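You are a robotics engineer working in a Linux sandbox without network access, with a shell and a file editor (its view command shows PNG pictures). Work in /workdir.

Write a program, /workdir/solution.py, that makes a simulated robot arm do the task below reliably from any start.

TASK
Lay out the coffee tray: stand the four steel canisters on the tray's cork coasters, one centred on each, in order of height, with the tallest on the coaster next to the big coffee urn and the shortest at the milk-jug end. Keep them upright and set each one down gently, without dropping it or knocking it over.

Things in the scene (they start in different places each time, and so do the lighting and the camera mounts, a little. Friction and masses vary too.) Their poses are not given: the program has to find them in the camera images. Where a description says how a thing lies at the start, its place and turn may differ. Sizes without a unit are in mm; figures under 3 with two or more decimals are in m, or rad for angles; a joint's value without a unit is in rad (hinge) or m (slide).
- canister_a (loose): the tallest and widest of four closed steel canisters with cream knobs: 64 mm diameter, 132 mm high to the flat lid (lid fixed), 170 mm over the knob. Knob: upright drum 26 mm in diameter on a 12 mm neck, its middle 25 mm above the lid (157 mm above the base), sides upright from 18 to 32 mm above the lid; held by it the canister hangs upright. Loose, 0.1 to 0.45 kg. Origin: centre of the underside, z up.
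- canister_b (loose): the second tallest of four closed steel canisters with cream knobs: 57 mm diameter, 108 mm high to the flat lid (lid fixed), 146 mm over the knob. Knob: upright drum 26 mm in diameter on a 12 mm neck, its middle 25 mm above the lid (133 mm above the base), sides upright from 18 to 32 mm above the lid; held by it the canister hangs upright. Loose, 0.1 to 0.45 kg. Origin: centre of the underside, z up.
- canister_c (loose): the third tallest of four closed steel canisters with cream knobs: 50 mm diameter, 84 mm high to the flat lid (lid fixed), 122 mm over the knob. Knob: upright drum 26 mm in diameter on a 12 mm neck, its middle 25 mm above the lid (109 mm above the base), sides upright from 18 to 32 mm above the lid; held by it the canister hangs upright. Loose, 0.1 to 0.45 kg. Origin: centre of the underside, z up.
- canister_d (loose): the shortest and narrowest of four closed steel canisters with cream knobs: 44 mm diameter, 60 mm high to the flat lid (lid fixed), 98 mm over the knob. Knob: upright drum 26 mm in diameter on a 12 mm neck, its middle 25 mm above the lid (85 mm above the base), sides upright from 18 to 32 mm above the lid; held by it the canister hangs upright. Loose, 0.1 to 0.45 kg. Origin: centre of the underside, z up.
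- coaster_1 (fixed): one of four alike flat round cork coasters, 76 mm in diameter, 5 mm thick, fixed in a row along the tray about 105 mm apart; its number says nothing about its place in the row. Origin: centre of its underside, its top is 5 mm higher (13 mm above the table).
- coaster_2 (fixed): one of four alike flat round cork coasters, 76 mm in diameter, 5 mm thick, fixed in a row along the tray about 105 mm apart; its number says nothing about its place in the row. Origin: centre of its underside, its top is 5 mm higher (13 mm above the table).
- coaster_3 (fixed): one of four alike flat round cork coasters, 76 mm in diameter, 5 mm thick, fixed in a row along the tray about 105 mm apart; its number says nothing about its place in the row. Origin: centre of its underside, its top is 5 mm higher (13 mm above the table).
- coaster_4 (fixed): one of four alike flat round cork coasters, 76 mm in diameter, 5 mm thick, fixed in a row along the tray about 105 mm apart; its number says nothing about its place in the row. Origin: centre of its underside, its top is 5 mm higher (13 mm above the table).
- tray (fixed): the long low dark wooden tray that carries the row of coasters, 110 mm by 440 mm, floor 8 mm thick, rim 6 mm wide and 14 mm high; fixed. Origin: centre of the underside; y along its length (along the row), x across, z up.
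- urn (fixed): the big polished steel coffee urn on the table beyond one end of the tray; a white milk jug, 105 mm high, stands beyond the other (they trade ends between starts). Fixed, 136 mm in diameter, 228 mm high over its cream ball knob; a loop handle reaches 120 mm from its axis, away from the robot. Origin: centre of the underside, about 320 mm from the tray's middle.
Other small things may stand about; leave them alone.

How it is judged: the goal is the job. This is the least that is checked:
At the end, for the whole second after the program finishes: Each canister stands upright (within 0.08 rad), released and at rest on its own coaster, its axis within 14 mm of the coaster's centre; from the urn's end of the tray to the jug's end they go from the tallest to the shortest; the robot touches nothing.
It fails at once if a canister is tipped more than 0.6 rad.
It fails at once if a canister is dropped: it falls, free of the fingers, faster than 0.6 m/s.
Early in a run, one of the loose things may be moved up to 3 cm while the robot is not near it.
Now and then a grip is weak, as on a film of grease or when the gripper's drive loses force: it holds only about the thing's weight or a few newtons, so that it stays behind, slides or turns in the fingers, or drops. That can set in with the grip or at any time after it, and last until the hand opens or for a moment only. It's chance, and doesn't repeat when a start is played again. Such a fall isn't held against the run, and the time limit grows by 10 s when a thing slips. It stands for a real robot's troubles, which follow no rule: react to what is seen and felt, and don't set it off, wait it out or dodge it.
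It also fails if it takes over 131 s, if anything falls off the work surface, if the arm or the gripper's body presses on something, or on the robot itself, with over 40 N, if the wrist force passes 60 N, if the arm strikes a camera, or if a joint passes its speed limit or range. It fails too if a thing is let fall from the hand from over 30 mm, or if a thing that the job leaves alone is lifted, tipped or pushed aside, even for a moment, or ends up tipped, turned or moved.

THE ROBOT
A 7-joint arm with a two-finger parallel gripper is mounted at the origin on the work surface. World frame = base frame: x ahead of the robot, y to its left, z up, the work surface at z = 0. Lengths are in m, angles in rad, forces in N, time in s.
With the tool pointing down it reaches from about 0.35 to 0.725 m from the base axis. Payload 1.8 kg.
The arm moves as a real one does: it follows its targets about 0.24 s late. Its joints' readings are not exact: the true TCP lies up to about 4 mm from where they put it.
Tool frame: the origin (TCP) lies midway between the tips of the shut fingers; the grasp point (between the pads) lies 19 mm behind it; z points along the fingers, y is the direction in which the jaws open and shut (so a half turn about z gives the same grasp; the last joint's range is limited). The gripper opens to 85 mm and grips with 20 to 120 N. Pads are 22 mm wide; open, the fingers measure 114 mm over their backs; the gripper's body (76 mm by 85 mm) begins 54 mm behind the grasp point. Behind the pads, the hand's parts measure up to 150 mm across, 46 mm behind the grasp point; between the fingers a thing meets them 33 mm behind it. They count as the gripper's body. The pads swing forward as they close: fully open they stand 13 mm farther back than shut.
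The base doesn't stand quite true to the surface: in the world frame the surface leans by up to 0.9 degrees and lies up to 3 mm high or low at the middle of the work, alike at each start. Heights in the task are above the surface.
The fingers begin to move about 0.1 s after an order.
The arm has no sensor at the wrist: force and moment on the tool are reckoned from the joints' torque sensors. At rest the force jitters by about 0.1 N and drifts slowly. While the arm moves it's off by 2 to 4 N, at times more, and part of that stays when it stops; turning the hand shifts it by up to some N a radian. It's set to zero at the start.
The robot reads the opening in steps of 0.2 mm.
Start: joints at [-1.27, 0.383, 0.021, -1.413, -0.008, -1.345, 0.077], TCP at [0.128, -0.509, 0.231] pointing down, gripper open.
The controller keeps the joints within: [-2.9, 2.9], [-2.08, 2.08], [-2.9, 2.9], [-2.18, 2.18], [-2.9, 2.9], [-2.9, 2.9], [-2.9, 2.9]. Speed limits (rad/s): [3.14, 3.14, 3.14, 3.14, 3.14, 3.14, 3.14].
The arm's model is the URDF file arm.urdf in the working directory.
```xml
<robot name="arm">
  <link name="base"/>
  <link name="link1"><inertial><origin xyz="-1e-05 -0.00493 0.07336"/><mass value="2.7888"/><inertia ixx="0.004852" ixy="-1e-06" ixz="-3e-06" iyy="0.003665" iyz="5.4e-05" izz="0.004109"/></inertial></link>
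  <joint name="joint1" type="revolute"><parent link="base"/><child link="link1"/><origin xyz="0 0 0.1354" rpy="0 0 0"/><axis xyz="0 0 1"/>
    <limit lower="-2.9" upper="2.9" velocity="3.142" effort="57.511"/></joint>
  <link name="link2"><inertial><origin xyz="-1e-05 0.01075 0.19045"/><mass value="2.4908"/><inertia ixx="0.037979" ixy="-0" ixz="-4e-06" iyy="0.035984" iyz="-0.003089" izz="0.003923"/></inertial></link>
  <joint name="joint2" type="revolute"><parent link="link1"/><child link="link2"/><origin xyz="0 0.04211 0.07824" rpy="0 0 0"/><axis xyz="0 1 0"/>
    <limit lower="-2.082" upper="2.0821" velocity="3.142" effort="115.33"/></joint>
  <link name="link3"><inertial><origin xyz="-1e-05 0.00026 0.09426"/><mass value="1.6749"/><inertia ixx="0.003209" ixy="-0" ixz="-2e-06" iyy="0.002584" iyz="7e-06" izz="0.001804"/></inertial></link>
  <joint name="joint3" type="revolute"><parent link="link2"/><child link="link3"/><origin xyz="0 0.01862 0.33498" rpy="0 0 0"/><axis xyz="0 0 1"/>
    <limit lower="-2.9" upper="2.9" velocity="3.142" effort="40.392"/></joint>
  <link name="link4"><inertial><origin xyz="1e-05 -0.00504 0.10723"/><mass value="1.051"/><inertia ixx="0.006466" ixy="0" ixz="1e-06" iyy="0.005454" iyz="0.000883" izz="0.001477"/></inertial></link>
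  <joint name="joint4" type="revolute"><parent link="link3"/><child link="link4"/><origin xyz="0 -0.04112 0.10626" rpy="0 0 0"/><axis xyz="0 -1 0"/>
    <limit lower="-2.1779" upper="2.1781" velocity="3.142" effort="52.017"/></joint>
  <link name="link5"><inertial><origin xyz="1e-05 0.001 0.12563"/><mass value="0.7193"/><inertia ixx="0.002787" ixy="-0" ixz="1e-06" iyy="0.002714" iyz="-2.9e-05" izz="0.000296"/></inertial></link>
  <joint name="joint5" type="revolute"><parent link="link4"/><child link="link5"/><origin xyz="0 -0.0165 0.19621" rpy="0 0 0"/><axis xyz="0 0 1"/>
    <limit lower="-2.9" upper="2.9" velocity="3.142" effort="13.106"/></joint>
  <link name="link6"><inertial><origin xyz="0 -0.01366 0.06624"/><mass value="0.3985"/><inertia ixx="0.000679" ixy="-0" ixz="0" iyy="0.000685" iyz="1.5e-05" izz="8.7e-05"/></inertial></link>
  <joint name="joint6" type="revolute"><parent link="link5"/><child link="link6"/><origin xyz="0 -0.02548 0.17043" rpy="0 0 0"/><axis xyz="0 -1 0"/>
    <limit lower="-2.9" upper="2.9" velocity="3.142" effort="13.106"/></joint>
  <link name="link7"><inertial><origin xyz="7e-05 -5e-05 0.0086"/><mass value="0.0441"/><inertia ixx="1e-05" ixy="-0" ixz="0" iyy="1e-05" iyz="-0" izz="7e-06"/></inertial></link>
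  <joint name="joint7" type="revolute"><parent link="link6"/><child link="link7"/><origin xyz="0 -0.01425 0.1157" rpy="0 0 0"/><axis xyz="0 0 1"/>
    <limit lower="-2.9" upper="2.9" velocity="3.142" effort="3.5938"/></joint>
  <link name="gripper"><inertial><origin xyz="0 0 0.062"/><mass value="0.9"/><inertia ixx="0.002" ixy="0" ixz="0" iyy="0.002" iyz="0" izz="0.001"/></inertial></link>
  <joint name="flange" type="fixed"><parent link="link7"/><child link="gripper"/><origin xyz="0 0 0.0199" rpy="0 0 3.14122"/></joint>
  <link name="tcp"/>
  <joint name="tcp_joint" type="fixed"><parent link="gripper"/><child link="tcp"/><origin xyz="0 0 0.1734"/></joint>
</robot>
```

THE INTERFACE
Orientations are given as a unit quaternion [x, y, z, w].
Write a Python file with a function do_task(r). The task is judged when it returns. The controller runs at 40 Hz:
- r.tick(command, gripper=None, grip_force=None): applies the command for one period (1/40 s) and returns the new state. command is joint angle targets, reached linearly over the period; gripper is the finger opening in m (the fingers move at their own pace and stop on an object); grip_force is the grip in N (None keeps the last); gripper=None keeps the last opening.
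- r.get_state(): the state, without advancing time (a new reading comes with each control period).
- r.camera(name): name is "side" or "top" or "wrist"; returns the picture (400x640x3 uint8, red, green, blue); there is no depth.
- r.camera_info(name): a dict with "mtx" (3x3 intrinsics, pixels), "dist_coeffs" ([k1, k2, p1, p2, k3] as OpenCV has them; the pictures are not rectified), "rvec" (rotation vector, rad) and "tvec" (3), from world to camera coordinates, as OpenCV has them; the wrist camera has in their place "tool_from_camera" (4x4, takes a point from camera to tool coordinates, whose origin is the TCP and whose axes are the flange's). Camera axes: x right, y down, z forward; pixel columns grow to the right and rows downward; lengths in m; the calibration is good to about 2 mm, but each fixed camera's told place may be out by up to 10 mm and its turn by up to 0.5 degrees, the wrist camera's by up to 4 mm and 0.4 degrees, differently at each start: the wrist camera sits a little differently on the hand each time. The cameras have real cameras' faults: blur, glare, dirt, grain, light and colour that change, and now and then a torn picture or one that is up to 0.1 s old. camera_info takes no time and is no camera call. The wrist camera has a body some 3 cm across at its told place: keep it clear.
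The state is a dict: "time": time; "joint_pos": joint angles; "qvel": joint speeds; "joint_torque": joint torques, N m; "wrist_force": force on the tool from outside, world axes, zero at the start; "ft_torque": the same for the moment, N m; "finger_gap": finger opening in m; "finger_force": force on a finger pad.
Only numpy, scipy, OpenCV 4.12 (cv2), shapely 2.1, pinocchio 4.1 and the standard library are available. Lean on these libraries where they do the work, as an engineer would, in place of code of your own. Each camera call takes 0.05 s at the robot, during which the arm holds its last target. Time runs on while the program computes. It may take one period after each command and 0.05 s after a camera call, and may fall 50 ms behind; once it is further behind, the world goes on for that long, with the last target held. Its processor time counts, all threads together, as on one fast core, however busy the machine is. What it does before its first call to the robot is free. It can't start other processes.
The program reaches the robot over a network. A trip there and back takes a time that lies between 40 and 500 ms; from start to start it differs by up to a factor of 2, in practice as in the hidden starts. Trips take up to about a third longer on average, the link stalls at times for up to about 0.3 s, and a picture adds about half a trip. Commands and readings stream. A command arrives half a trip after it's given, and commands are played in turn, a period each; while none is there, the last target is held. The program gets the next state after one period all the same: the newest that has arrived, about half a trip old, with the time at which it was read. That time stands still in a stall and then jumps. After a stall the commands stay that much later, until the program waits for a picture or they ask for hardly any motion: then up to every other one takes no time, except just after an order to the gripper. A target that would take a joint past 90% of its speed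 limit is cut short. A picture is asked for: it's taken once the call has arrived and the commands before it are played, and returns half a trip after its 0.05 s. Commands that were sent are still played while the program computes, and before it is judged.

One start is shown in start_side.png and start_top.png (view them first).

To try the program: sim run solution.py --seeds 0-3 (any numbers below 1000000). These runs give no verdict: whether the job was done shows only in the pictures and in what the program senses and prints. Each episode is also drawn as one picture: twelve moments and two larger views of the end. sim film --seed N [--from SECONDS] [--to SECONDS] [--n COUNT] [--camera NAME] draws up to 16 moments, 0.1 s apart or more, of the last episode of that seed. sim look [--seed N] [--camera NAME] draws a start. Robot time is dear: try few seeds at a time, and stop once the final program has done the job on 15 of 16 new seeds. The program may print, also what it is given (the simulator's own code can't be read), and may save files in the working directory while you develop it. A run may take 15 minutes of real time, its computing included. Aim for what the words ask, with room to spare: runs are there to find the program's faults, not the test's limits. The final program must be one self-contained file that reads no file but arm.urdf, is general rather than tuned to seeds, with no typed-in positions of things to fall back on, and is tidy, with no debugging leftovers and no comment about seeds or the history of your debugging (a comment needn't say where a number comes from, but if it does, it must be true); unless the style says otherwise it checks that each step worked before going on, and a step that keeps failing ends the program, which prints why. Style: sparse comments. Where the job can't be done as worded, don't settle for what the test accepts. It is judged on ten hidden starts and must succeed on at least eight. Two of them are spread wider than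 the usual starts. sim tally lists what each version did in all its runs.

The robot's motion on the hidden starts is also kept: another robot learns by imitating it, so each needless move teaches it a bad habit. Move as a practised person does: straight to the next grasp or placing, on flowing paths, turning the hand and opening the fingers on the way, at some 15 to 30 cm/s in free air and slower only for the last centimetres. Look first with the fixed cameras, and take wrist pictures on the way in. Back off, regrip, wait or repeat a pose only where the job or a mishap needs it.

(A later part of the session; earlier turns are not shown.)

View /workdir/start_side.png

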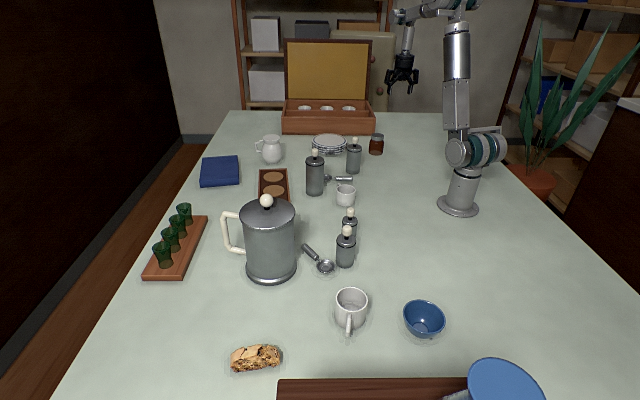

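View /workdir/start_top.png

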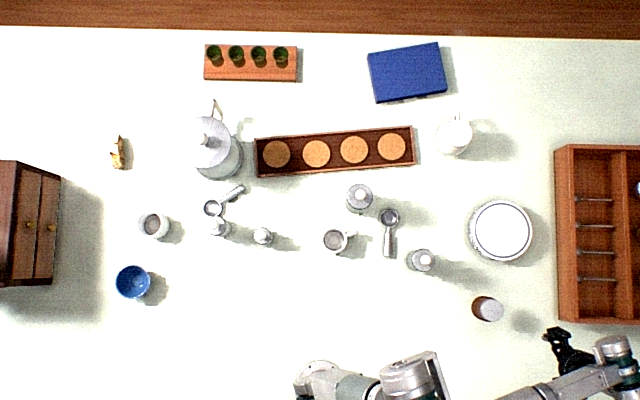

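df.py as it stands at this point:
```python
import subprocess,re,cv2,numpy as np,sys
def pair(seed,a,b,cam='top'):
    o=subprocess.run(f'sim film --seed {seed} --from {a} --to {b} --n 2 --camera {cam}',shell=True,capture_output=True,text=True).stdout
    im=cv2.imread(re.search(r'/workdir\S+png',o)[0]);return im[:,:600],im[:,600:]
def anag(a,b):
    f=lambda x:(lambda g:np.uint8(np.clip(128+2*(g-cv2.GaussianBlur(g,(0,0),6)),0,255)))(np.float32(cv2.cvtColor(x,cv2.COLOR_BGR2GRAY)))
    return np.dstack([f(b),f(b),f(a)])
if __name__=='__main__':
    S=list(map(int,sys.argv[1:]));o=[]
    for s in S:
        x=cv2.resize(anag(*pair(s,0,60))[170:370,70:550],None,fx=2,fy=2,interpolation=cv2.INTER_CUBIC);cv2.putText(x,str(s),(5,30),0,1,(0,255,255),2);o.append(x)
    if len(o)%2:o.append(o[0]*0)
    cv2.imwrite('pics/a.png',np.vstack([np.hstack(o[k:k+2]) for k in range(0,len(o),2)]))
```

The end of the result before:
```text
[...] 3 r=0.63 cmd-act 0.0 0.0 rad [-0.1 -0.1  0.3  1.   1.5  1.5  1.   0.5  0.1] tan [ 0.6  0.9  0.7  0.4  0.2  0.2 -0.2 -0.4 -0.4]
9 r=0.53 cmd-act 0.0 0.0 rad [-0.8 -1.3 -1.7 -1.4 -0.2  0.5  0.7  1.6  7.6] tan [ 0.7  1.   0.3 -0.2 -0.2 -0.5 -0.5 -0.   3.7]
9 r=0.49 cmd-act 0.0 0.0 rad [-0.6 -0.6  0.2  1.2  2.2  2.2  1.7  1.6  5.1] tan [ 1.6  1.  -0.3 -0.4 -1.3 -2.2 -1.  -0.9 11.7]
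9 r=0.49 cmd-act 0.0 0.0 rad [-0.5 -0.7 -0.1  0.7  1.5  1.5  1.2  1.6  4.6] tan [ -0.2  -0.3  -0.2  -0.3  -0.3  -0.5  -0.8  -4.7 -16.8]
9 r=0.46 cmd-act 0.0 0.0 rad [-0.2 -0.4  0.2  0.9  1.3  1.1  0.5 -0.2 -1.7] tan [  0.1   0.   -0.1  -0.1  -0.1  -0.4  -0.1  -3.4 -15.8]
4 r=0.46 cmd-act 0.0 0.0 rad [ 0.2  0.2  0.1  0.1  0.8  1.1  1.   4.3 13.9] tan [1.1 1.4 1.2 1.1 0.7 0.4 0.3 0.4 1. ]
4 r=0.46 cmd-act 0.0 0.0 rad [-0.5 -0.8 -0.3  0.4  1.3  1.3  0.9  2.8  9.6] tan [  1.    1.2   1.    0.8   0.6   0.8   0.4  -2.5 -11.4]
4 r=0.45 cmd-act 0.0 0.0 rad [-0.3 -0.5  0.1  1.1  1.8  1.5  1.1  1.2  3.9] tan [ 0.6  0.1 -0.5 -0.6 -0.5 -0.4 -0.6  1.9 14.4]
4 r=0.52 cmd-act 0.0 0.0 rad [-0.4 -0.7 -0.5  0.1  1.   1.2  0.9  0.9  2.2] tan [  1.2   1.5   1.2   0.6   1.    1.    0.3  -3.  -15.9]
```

```bash
cd /workdir && sim tally | tail -3; python df.py 3 9 4; python t18.py | tail -8
```

View /workdir/pics/a.png

```text
version 12, x.py: 1 runs, on seeds 100; peak wrist force 1 N, highest fall 0 mm, largest shift of a thing to be left alone 0 mm
version 13, x.py: 3 runs, on seeds 3-4,9; peak wrist force 12 N, highest fall 0 mm, largest shift of a thing to be left alone 2 mm
The program as it stands hasn't run.
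4 [np.float64(1.4), np.float64(0.6), np.float64(0.5), np.float64(0.7)]; 5 [np.float64(1.1), np.float64(1.6), np.float64(0.9), np.float64(1.0)]; 6 [np.float64(1.4), np.float64(1.1), np.float64(0.4), np.float64(1.5)]; 7 [np.float64(1.1), np.float64(0.9), np.float64(1.4), np.float64(1.0)]; 8 [np.float64(0.7), np.float64(1.2), np.float64(1.2), np.float64(1.2)]; 9 [np.float64(1.1), np.float64(0.7), np.float64(1.2), np.float64(0.5)]; 10 [np.float64(1.1), np.float64(0.8), np.float64(0.8), np.float64(-0.0)]; 11 [np.float64(0.9), np.float64(0.7), np.float64(1.1), np.float64(0.9)]; 100 [np.float64(1.1), np.float64(1.0), np.float64(1.1), np.float64(1.6)]; 101 [np.float64(1.4), np.float64(0.9), np.float64(1.0), np.float64(0.5)]; 102 [np.float64(1.6), np.float64(0.4), np.float64(1.2), np.float64(0.2)]; 103 [np.float64(0.3), np.float64(0.7), np.float64(0.9), np.float64(0.9)]; 104 [np.float64(0.8), np.float64(1.0), np.float64(0.3), np.float64(0.3)]; 105 [np.float64(0.8), np.float64(0.8), np.float64(1.3), np.float64(3.5)]; 
clearance [(np.float64(-0.008), 33, 'carry d'), (np.float64(-0.007), 33, 'to d'), (np.float64(-0.001), 3, 'carry c'), (np.float64(-0.001), 144, 'to b'), (np.float64(-0.0), 3, 'to c'), (np.float64(-0.0), 144, 'carry b'), (np.float64(0.002), 36, 'to a'), (np.float64(0.003), 36, 'carry a'), (np.float64(0.003), 60, 'carry d'), (np.float64(0.003), 60, 'to d')]
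joint speed 1.5045308882670483 z [0.207 0.248 0.351] detour [1.005 1.058 1.235 1.605]
```

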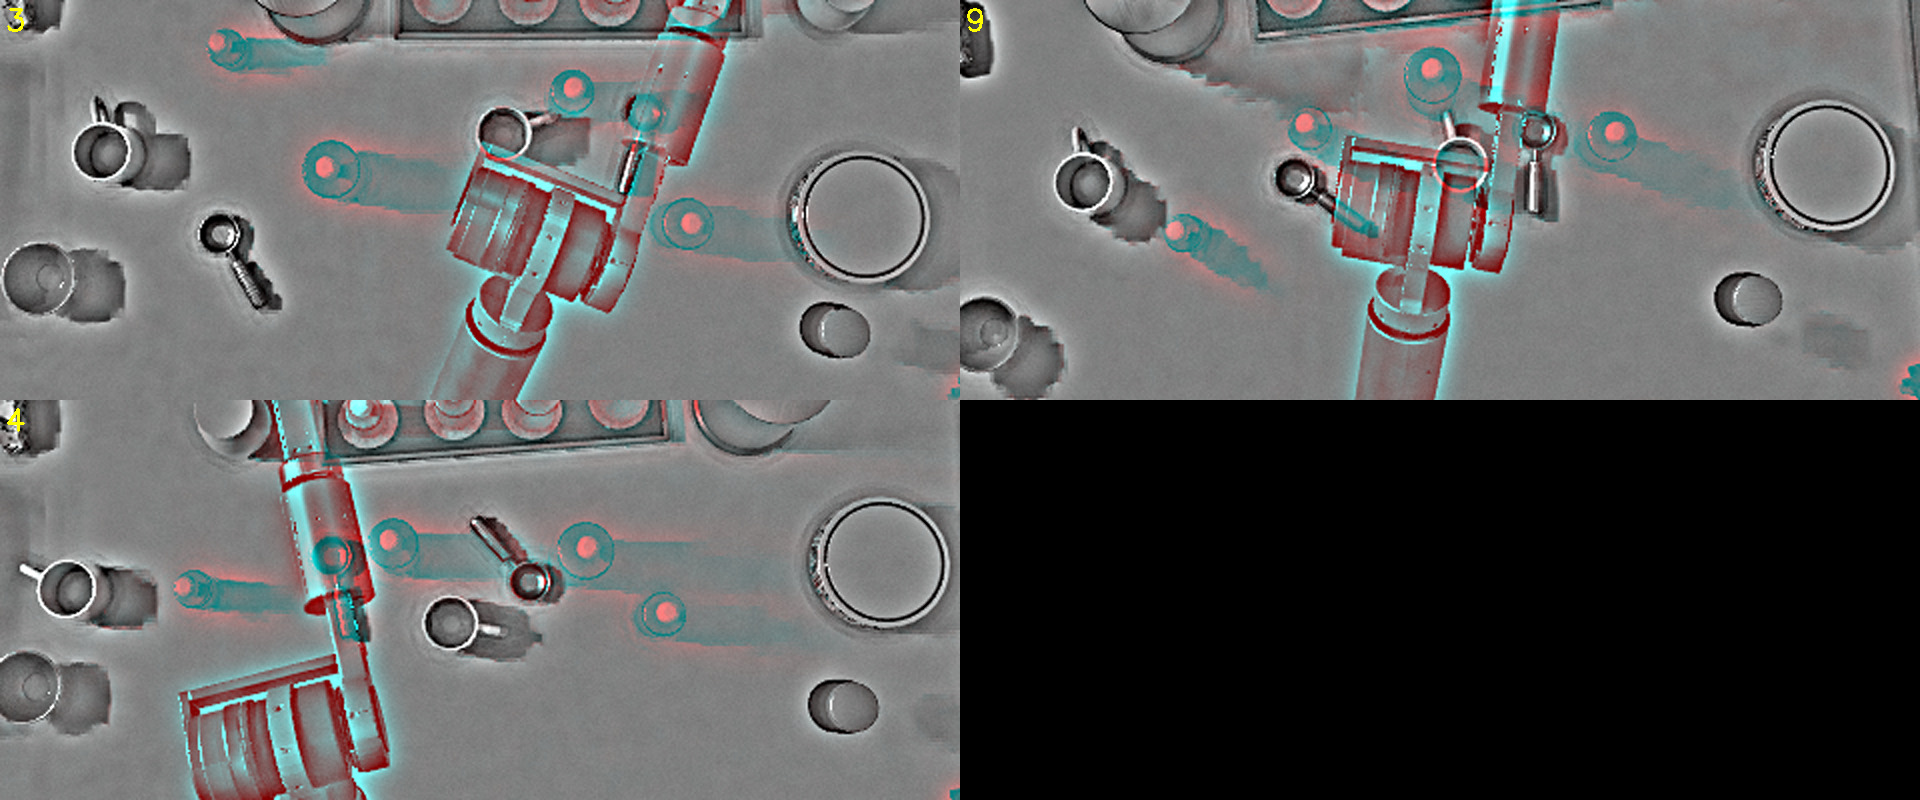

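```bash
cd /workdir && grep -n "0.03" t18.py; sed -i 's/0\.03, *0\.012/0.05,0.012/; s/,\.03,\.012/,.05,.012/' t18.py; grep -n "route(" t18.py; python t18.py | tail -2
```

```bash
cd /workdir && sim run solution.py --seeds 400-407 | tee logA; sim tally | tail -1
```

```text
43:        t0=time.process_time();p=route(a.goal,g+[0,0,.05,0],rise,.02,sc.obstacles());go(np.vstack([p,glide(p[-1],g)[1:]]),n,H,'to '+n)
45:        p=route(a.goal,ab,.05,.012,sc.obstacles(n),z);go(np.vstack([p,glide(p[-1],e)[1:]]),n,np.vstack([H,(0,0,z.radius,-z.height-.011)]),'carry '+n)
clearance [(np.float64(-0.008), 33, 'carry d'), (np.float64(-0.007), 33, 'to d'), (np.float64(-0.002), 3, 'carry c'), (np.float64(-0.001), 144, 'to b'), (np.float64(-0.0), 3, 'to c'), (np.float64(-0.0), 144, 'carry b'), (np.float64(0.002), 36, 'to a'), (np.float64(0.003), 36, 'carry a'), (np.float64(0.003), 60, 'carry d'), (np.float64(0.003), 60, 'to d')]
joint speed 1.5053764848078144 z [0.207 0.248 0.351] detour [1.005 1.049 1.235 1.605]
```

```text
seed 400: ran (35.27 s, 2.24 s of it while the program computed)
  peaks (forces smoothed over 0.04 s; joint_speed as a share of its limit): {'wrist_N': 10.41, 'joint_speed': 0.28}
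  printed:
    canister a stands 1.4 mm from its coaster's centre
    canister b stands 3.1 mm from its coaster's centre
    canister c stands 0.7 mm from its coaster's centre
    canister d stands 0.4 mm from its coaster's centre
seed 401: ran (40.7 s, 2.55 s of it while the program computed)
  peaks (forces smoothed over 0.04 s; joint_speed as a share of its limit): {'wrist_N': 13.05, 'joint_speed': 0.28}
  printed:
    canister a stands 3.1 mm from its coaster's centre
    canister b stands 0.7 mm from its coaster's centre
    canister c: it slipped out of the fingers
    canister c stands 1.2 mm from its coaster's centre
    canister d stands 0.7 mm from its coaster's centre
seed 402: ran (44.03 s, 2.73 s of it while the program computed)
  peaks (forces smoothed over 0.04 s; joint_speed as a share of its limit): {'wrist_N': 11.77, 'joint_speed': 0.33}
  printed:
    canister a stands 3.0 mm from its coaster's centre
    canister b: it slipped out of the fingers
    canister b stands 0.8 mm from its coaster's centre
    canister c stands 1.0 mm from its coaster's centre
    canister d stands 1.0 mm from its coaster's centre
seed 403: ran (36.2 s, 1.86 s of it while the program computed)
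  peaks (forces smoothed over 0.04 s; joint_speed as a share of its limit): {'wrist_N': 16.3, 'joint_speed': 0.25}
  printed:
    canister a stands 2.7 mm from its coaster's centre
    canister b stands 0.8 mm from its coaster's centre
    canister c stands 1.0 mm from its coaster's centre
    canister d stands 1.4 mm from its coaster's centre
seed 404: ran (35.95 s, 2.42 s of it while the program computed)
  peaks (forces smoothed over 0.04 s; joint_speed as a share of its limit): {'wrist_N': 10.07, 'joint_speed': 0.28}
  printed:
    canister a stands 0.1 mm from its coaster's centre
    canister b stands 0.7 mm from its coaster's centre
    canister c stands 0.3 mm from its coaster's centre
    canister d stands 0.9 mm from its coaster's centre
seed 405: ran (35.8 s, 1.55 s of it while the program computed)
  peaks (forces smoothed over 0.04 s; joint_speed as a share of its limit): {'wrist_N': 12.5, 'joint_speed': 0.25}
  printed:
    canister a stands 4.0 mm from its coaster's centre
    canister b stands 0.9 mm from its coaster's centre
    canister c stands 1.0 mm from its coaster's centre
    canister d stands 4.1 mm from its coaster's centre
seed 406: ran (50.13 s, 2.97 s of it while the program computed)
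  peaks (forces smoothed over 0.04 s; joint_speed as a share of its limit): {'wrist_N': 14.15, 'joint_speed': 0.28}
  printed:
    canister a: it slipped out of the fingers
    canister a stands 1.8 mm from its coaster's centre
    canister b: it is not where it was expected
    canister b: it slipped out of the fingers
    canister b stands 2.2 mm from its coaster's centre
    canister c stands 1.5 mm from its coaster's centre
    canister d stands 3.2 mm from its coaster's centre
seed 407: ran (37.24 s, 1.15 s of it while the program computed)
  peaks (forces smoothed over 0.04 s; joint_speed as a share of its limit): {'wrist_N': 14.81, 'joint_speed': 0.26}
  printed:
    canister a stands 0.2 mm from its coaster's centre
    canister b stands 0.6 mm from its coaster's centre
    canister c stands 1.7 mm from its coaster's centre
    canister d stands 1.3 mm from its coaster's centre
seed 400 drawn, picture: /workdir/pics/film_88_400.png
seed 401 drawn, picture: /workdir/pics/film_88_401.png
seed 402 drawn, picture: /workdir/pics/film_88_402.png
seed 403 drawn, picture: /workdir/pics/film_88_403.png
seed 404 drawn, picture: /workdir/pics/film_88_404.png
seed 405 drawn, picture: /workdir/pics/film_88_405.png
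seed 406 drawn, picture: /workdir/pics/film_88_406.png
seed 407 drawn, picture: /workdir/pics/film_88_407.png
8 run
version 14, solution.py as it stands: 8 runs, on seeds 400-407; peak wrist force 16 N, highest fall 0 mm, largest shift of a thing to be left alone 0 mm
```

```bash
cd /workdir && sim run solution.py --seeds 408-415 | tee logB | grep -v drawn; sim tally | tail -1
```

View /workdir/pics/film_88_406.png

```text
seed 408: ran (42.12 s, 2.95 s of it while the program computed)
  peaks (forces smoothed over 0.04 s; joint_speed as a share of its limit): {'wrist_N': 10.91, 'joint_speed': 0.51}
  printed:
    canister a stands 3.7 mm from its coaster's centre
    canister b stands 1.8 mm from its coaster's centre
    canister c stands 0.9 mm from its coaster's centre
    canister d stands 0.1 mm from its coaster's centre
seed 409: ran (39.63 s, 2.45 s of it while the program computed)
  peaks (forces smoothed over 0.04 s; joint_speed as a share of its limit): {'wrist_N': 19.21, 'joint_speed': 0.26}
  printed:
    canister a stands 4.6 mm from its coaster's centre
    canister b stands 1.4 mm from its coaster's centre
    canister c stands 0.4 mm from its coaster's centre
    canister d stands 0.8 mm from its coaster's centre
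seed 410: ran (39.46 s, 2.21 s of it while the program computed)
  peaks (forces smoothed over 0.04 s; joint_speed as a share of its limit): {'wrist_N': 10.8, 'joint_speed': 0.26}
  printed:
    canister a stands 2.5 mm from its coaster's centre
    canister b stands 2.1 mm from its coaster's centre
    canister c stands 1.6 mm from its coaster's centre
    canister d stands 1.4 mm from its coaster's centre
seed 411: ran (43.89 s, 2.94 s of it while the program computed)
  peaks (forces smoothed over 0.04 s; joint_speed as a share of its limit): {'wrist_N': 11.51, 'joint_speed': 0.27}
  printed:
    canister a stands 3.1 mm from its coaster's centre
    canister b stands 2.8 mm from its coaster's centre
    canister c stands 1.3 mm from its coaster's centre
    canister d stands 3.9 mm from its coaster's centre
seed 412: ran (39.54 s, 2.55 s of it while the program computed)
  peaks (forces smoothed over 0.04 s; joint_speed as a share of its limit): {'wrist_N': 14.92, 'joint_speed': 0.47}
  printed:
    canister a stands 3.5 mm from its coaster's centre
    canister b stands 4.6 mm from its coaster's centre
    canister c stands 0.2 mm from its coaster's centre
    canister d stands 1.1 mm from its coaster's centre
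seed 413: ran (35.83 s, 2.02 s of it while the program computed)
  peaks (forces smoothed over 0.04 s; joint_speed as a share of its limit): {'wrist_N': 13.65, 'joint_speed': 0.28}
  printed:
    canister a stands 0.2 mm from its coaster's centre
    canister b stands 1.0 mm from its coaster's centre
    canister c stands 2.6 mm from its coaster's centre
    canister d stands 0.8 mm from its coaster's centre
seed 414: ran (39.47 s, 2.16 s of it while the program computed)
  peaks (forces smoothed over 0.04 s; joint_speed as a share of its limit): {'wrist_N': 20.56, 'joint_speed': 0.29}
  printed:
    canister a stands 1.3 mm from its coaster's centre
    canister b stands 0.9 mm from its coaster's centre
    canister c stands 1.0 mm from its coaster's centre
    canister d stands 1.5 mm from its coaster's centre
seed 415: ran (37.73 s, 2.83 s of it while the program computed)
  peaks (forces smoothed over 0.04 s; joint_speed as a share of its limit): {'wrist_N': 13.47, 'joint_speed': 0.32}
  printed:
    canister a stands 1.1 mm from its coaster's centre
    canister b stands 1.1 mm from its coaster's centre
    canister c stands 0.7 mm from its coaster's centre
    canister d stands 1.4 mm from its coaster's centre
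8 run
version 14, solution.py as it stands: 16 runs, on seeds 400-415; peak wrist force 21 N, highest fall 0 mm, largest shift of a thing to be left alone 0 mm
```

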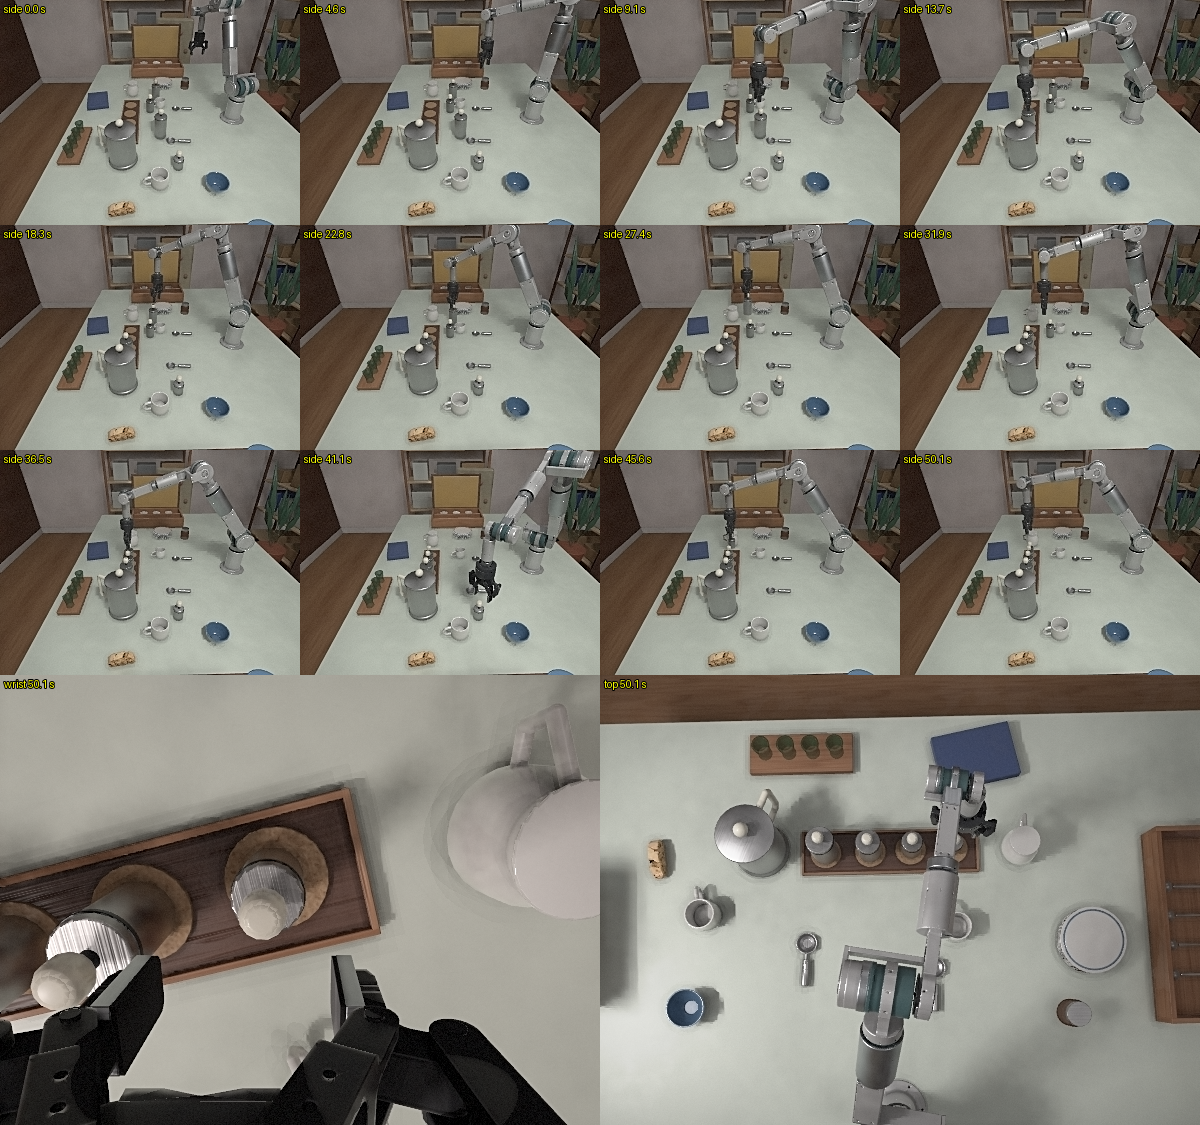

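```bash
cd /workdir && python - <<'E'
import re,cv2,numpy as np
F=re.findall(r'/workdir\S+png',open('logA').read()+open('logB').read());o=[]
for f in F:
    im=cv2.imread(f);x=np.hstack([cv2.resize(im[675:1125,:600],(267,200),interpolation=cv2.INTER_AREA),cv2.resize(im[765:915,670:1120],(600,200),interpolation=cv2.INTER_CUBIC)])
    cv2.putText(x,f[-7:-4],(275,25),0,.8,(0,255,255),2);o.append(x)
cv2.imwrite('pics/a.png',np.vstack([np.hstack(o[k:k+2]) for k in range(0,16,2)]))
E
python -m pyflakes solution.py 2>/dev/null; grep -n -i -E "seed|debug|open\(|pickle" solution.py; awk 'length>120' solution.py | wc -l
```

View /workdir/pics/a.png

```text
0
```

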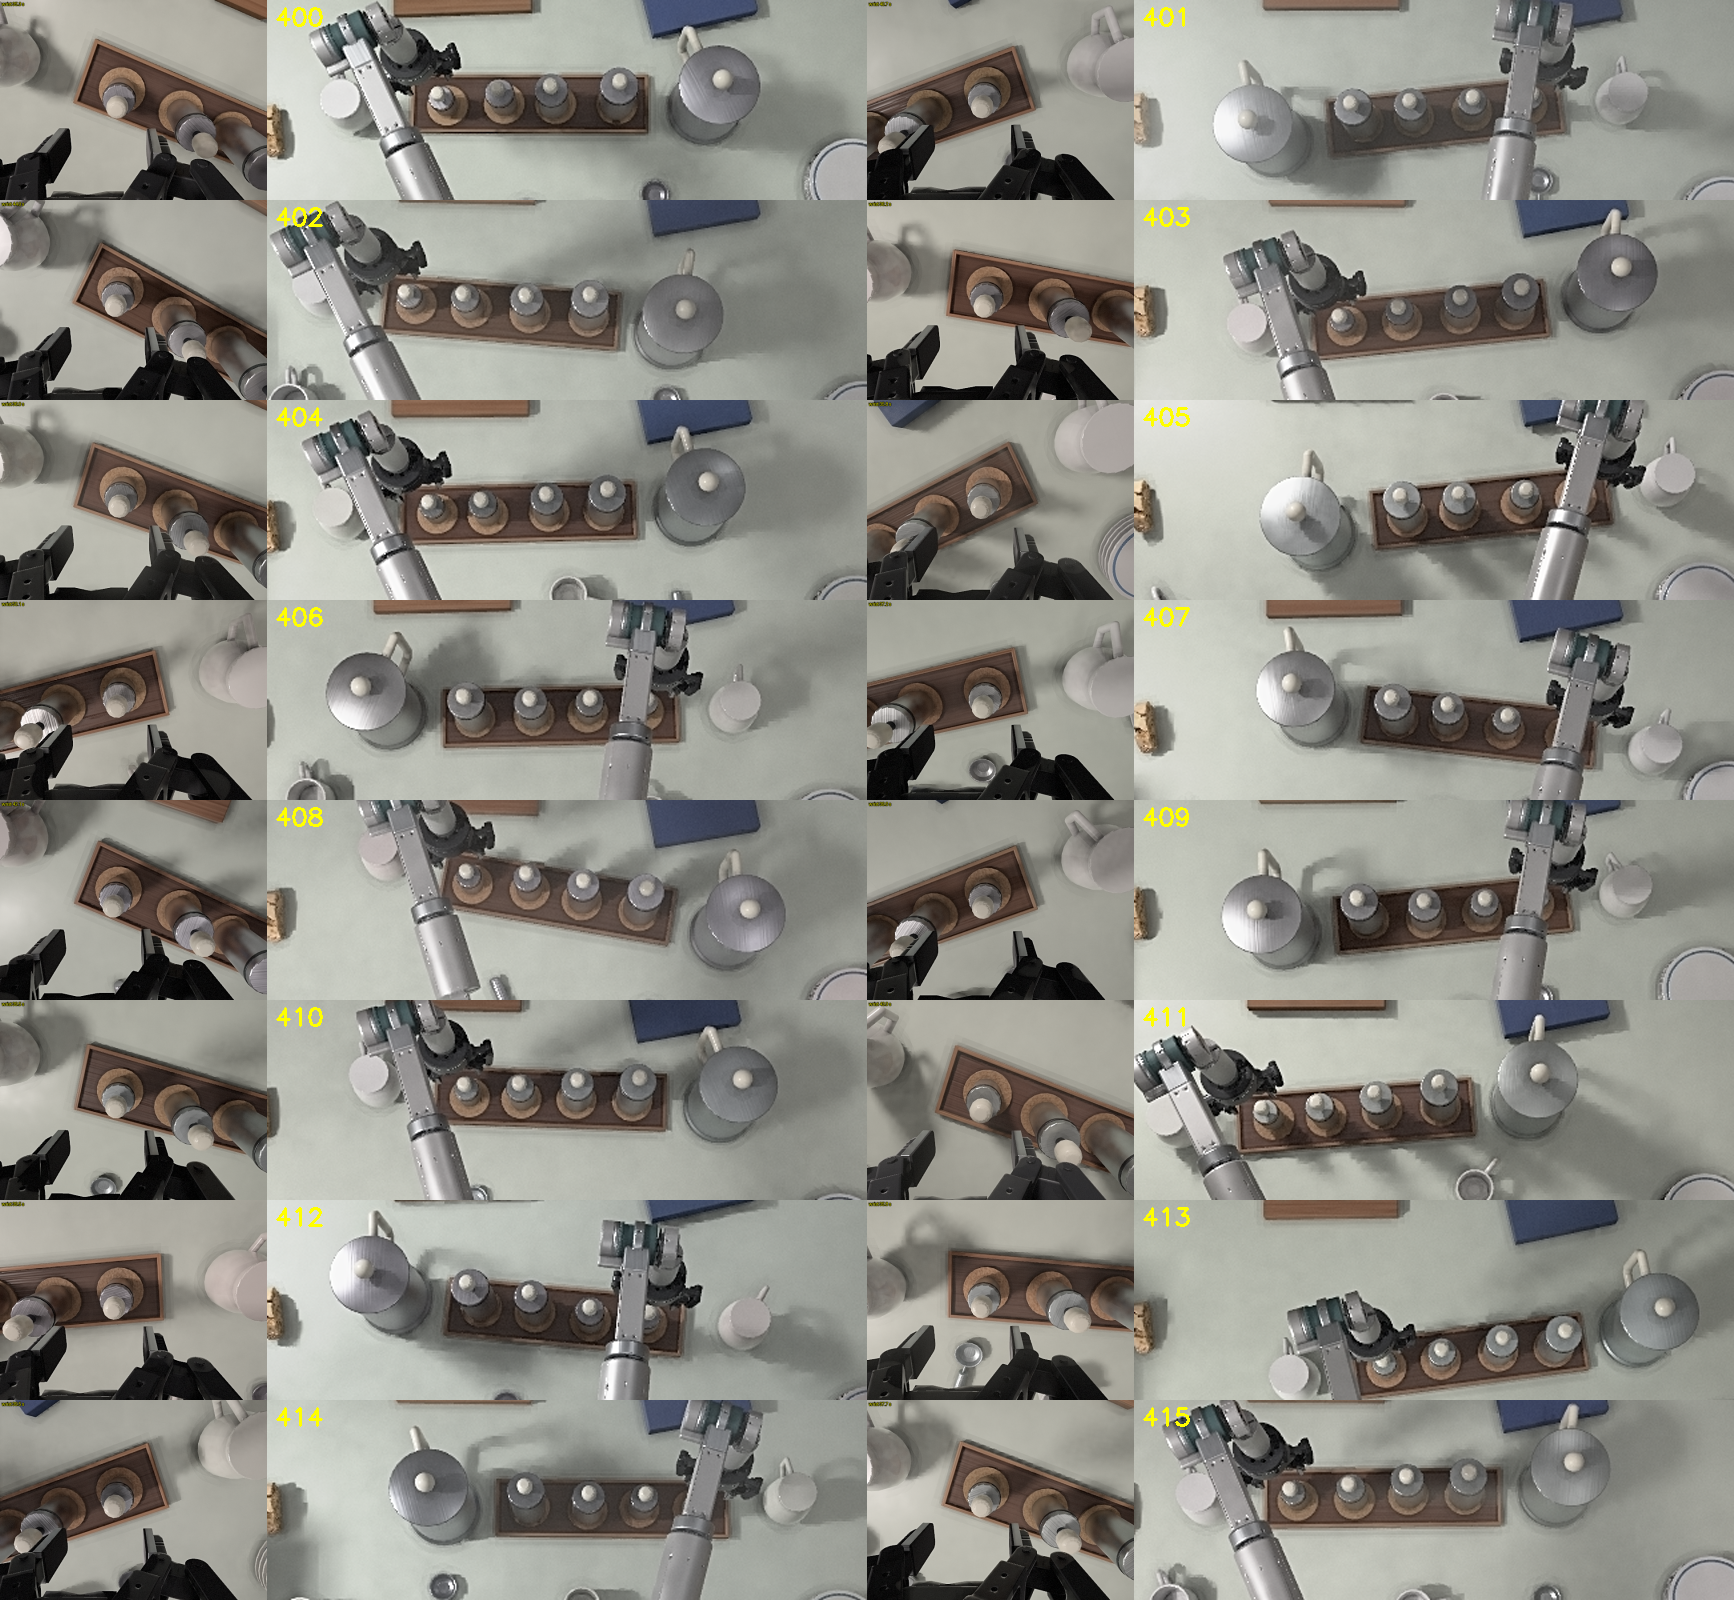

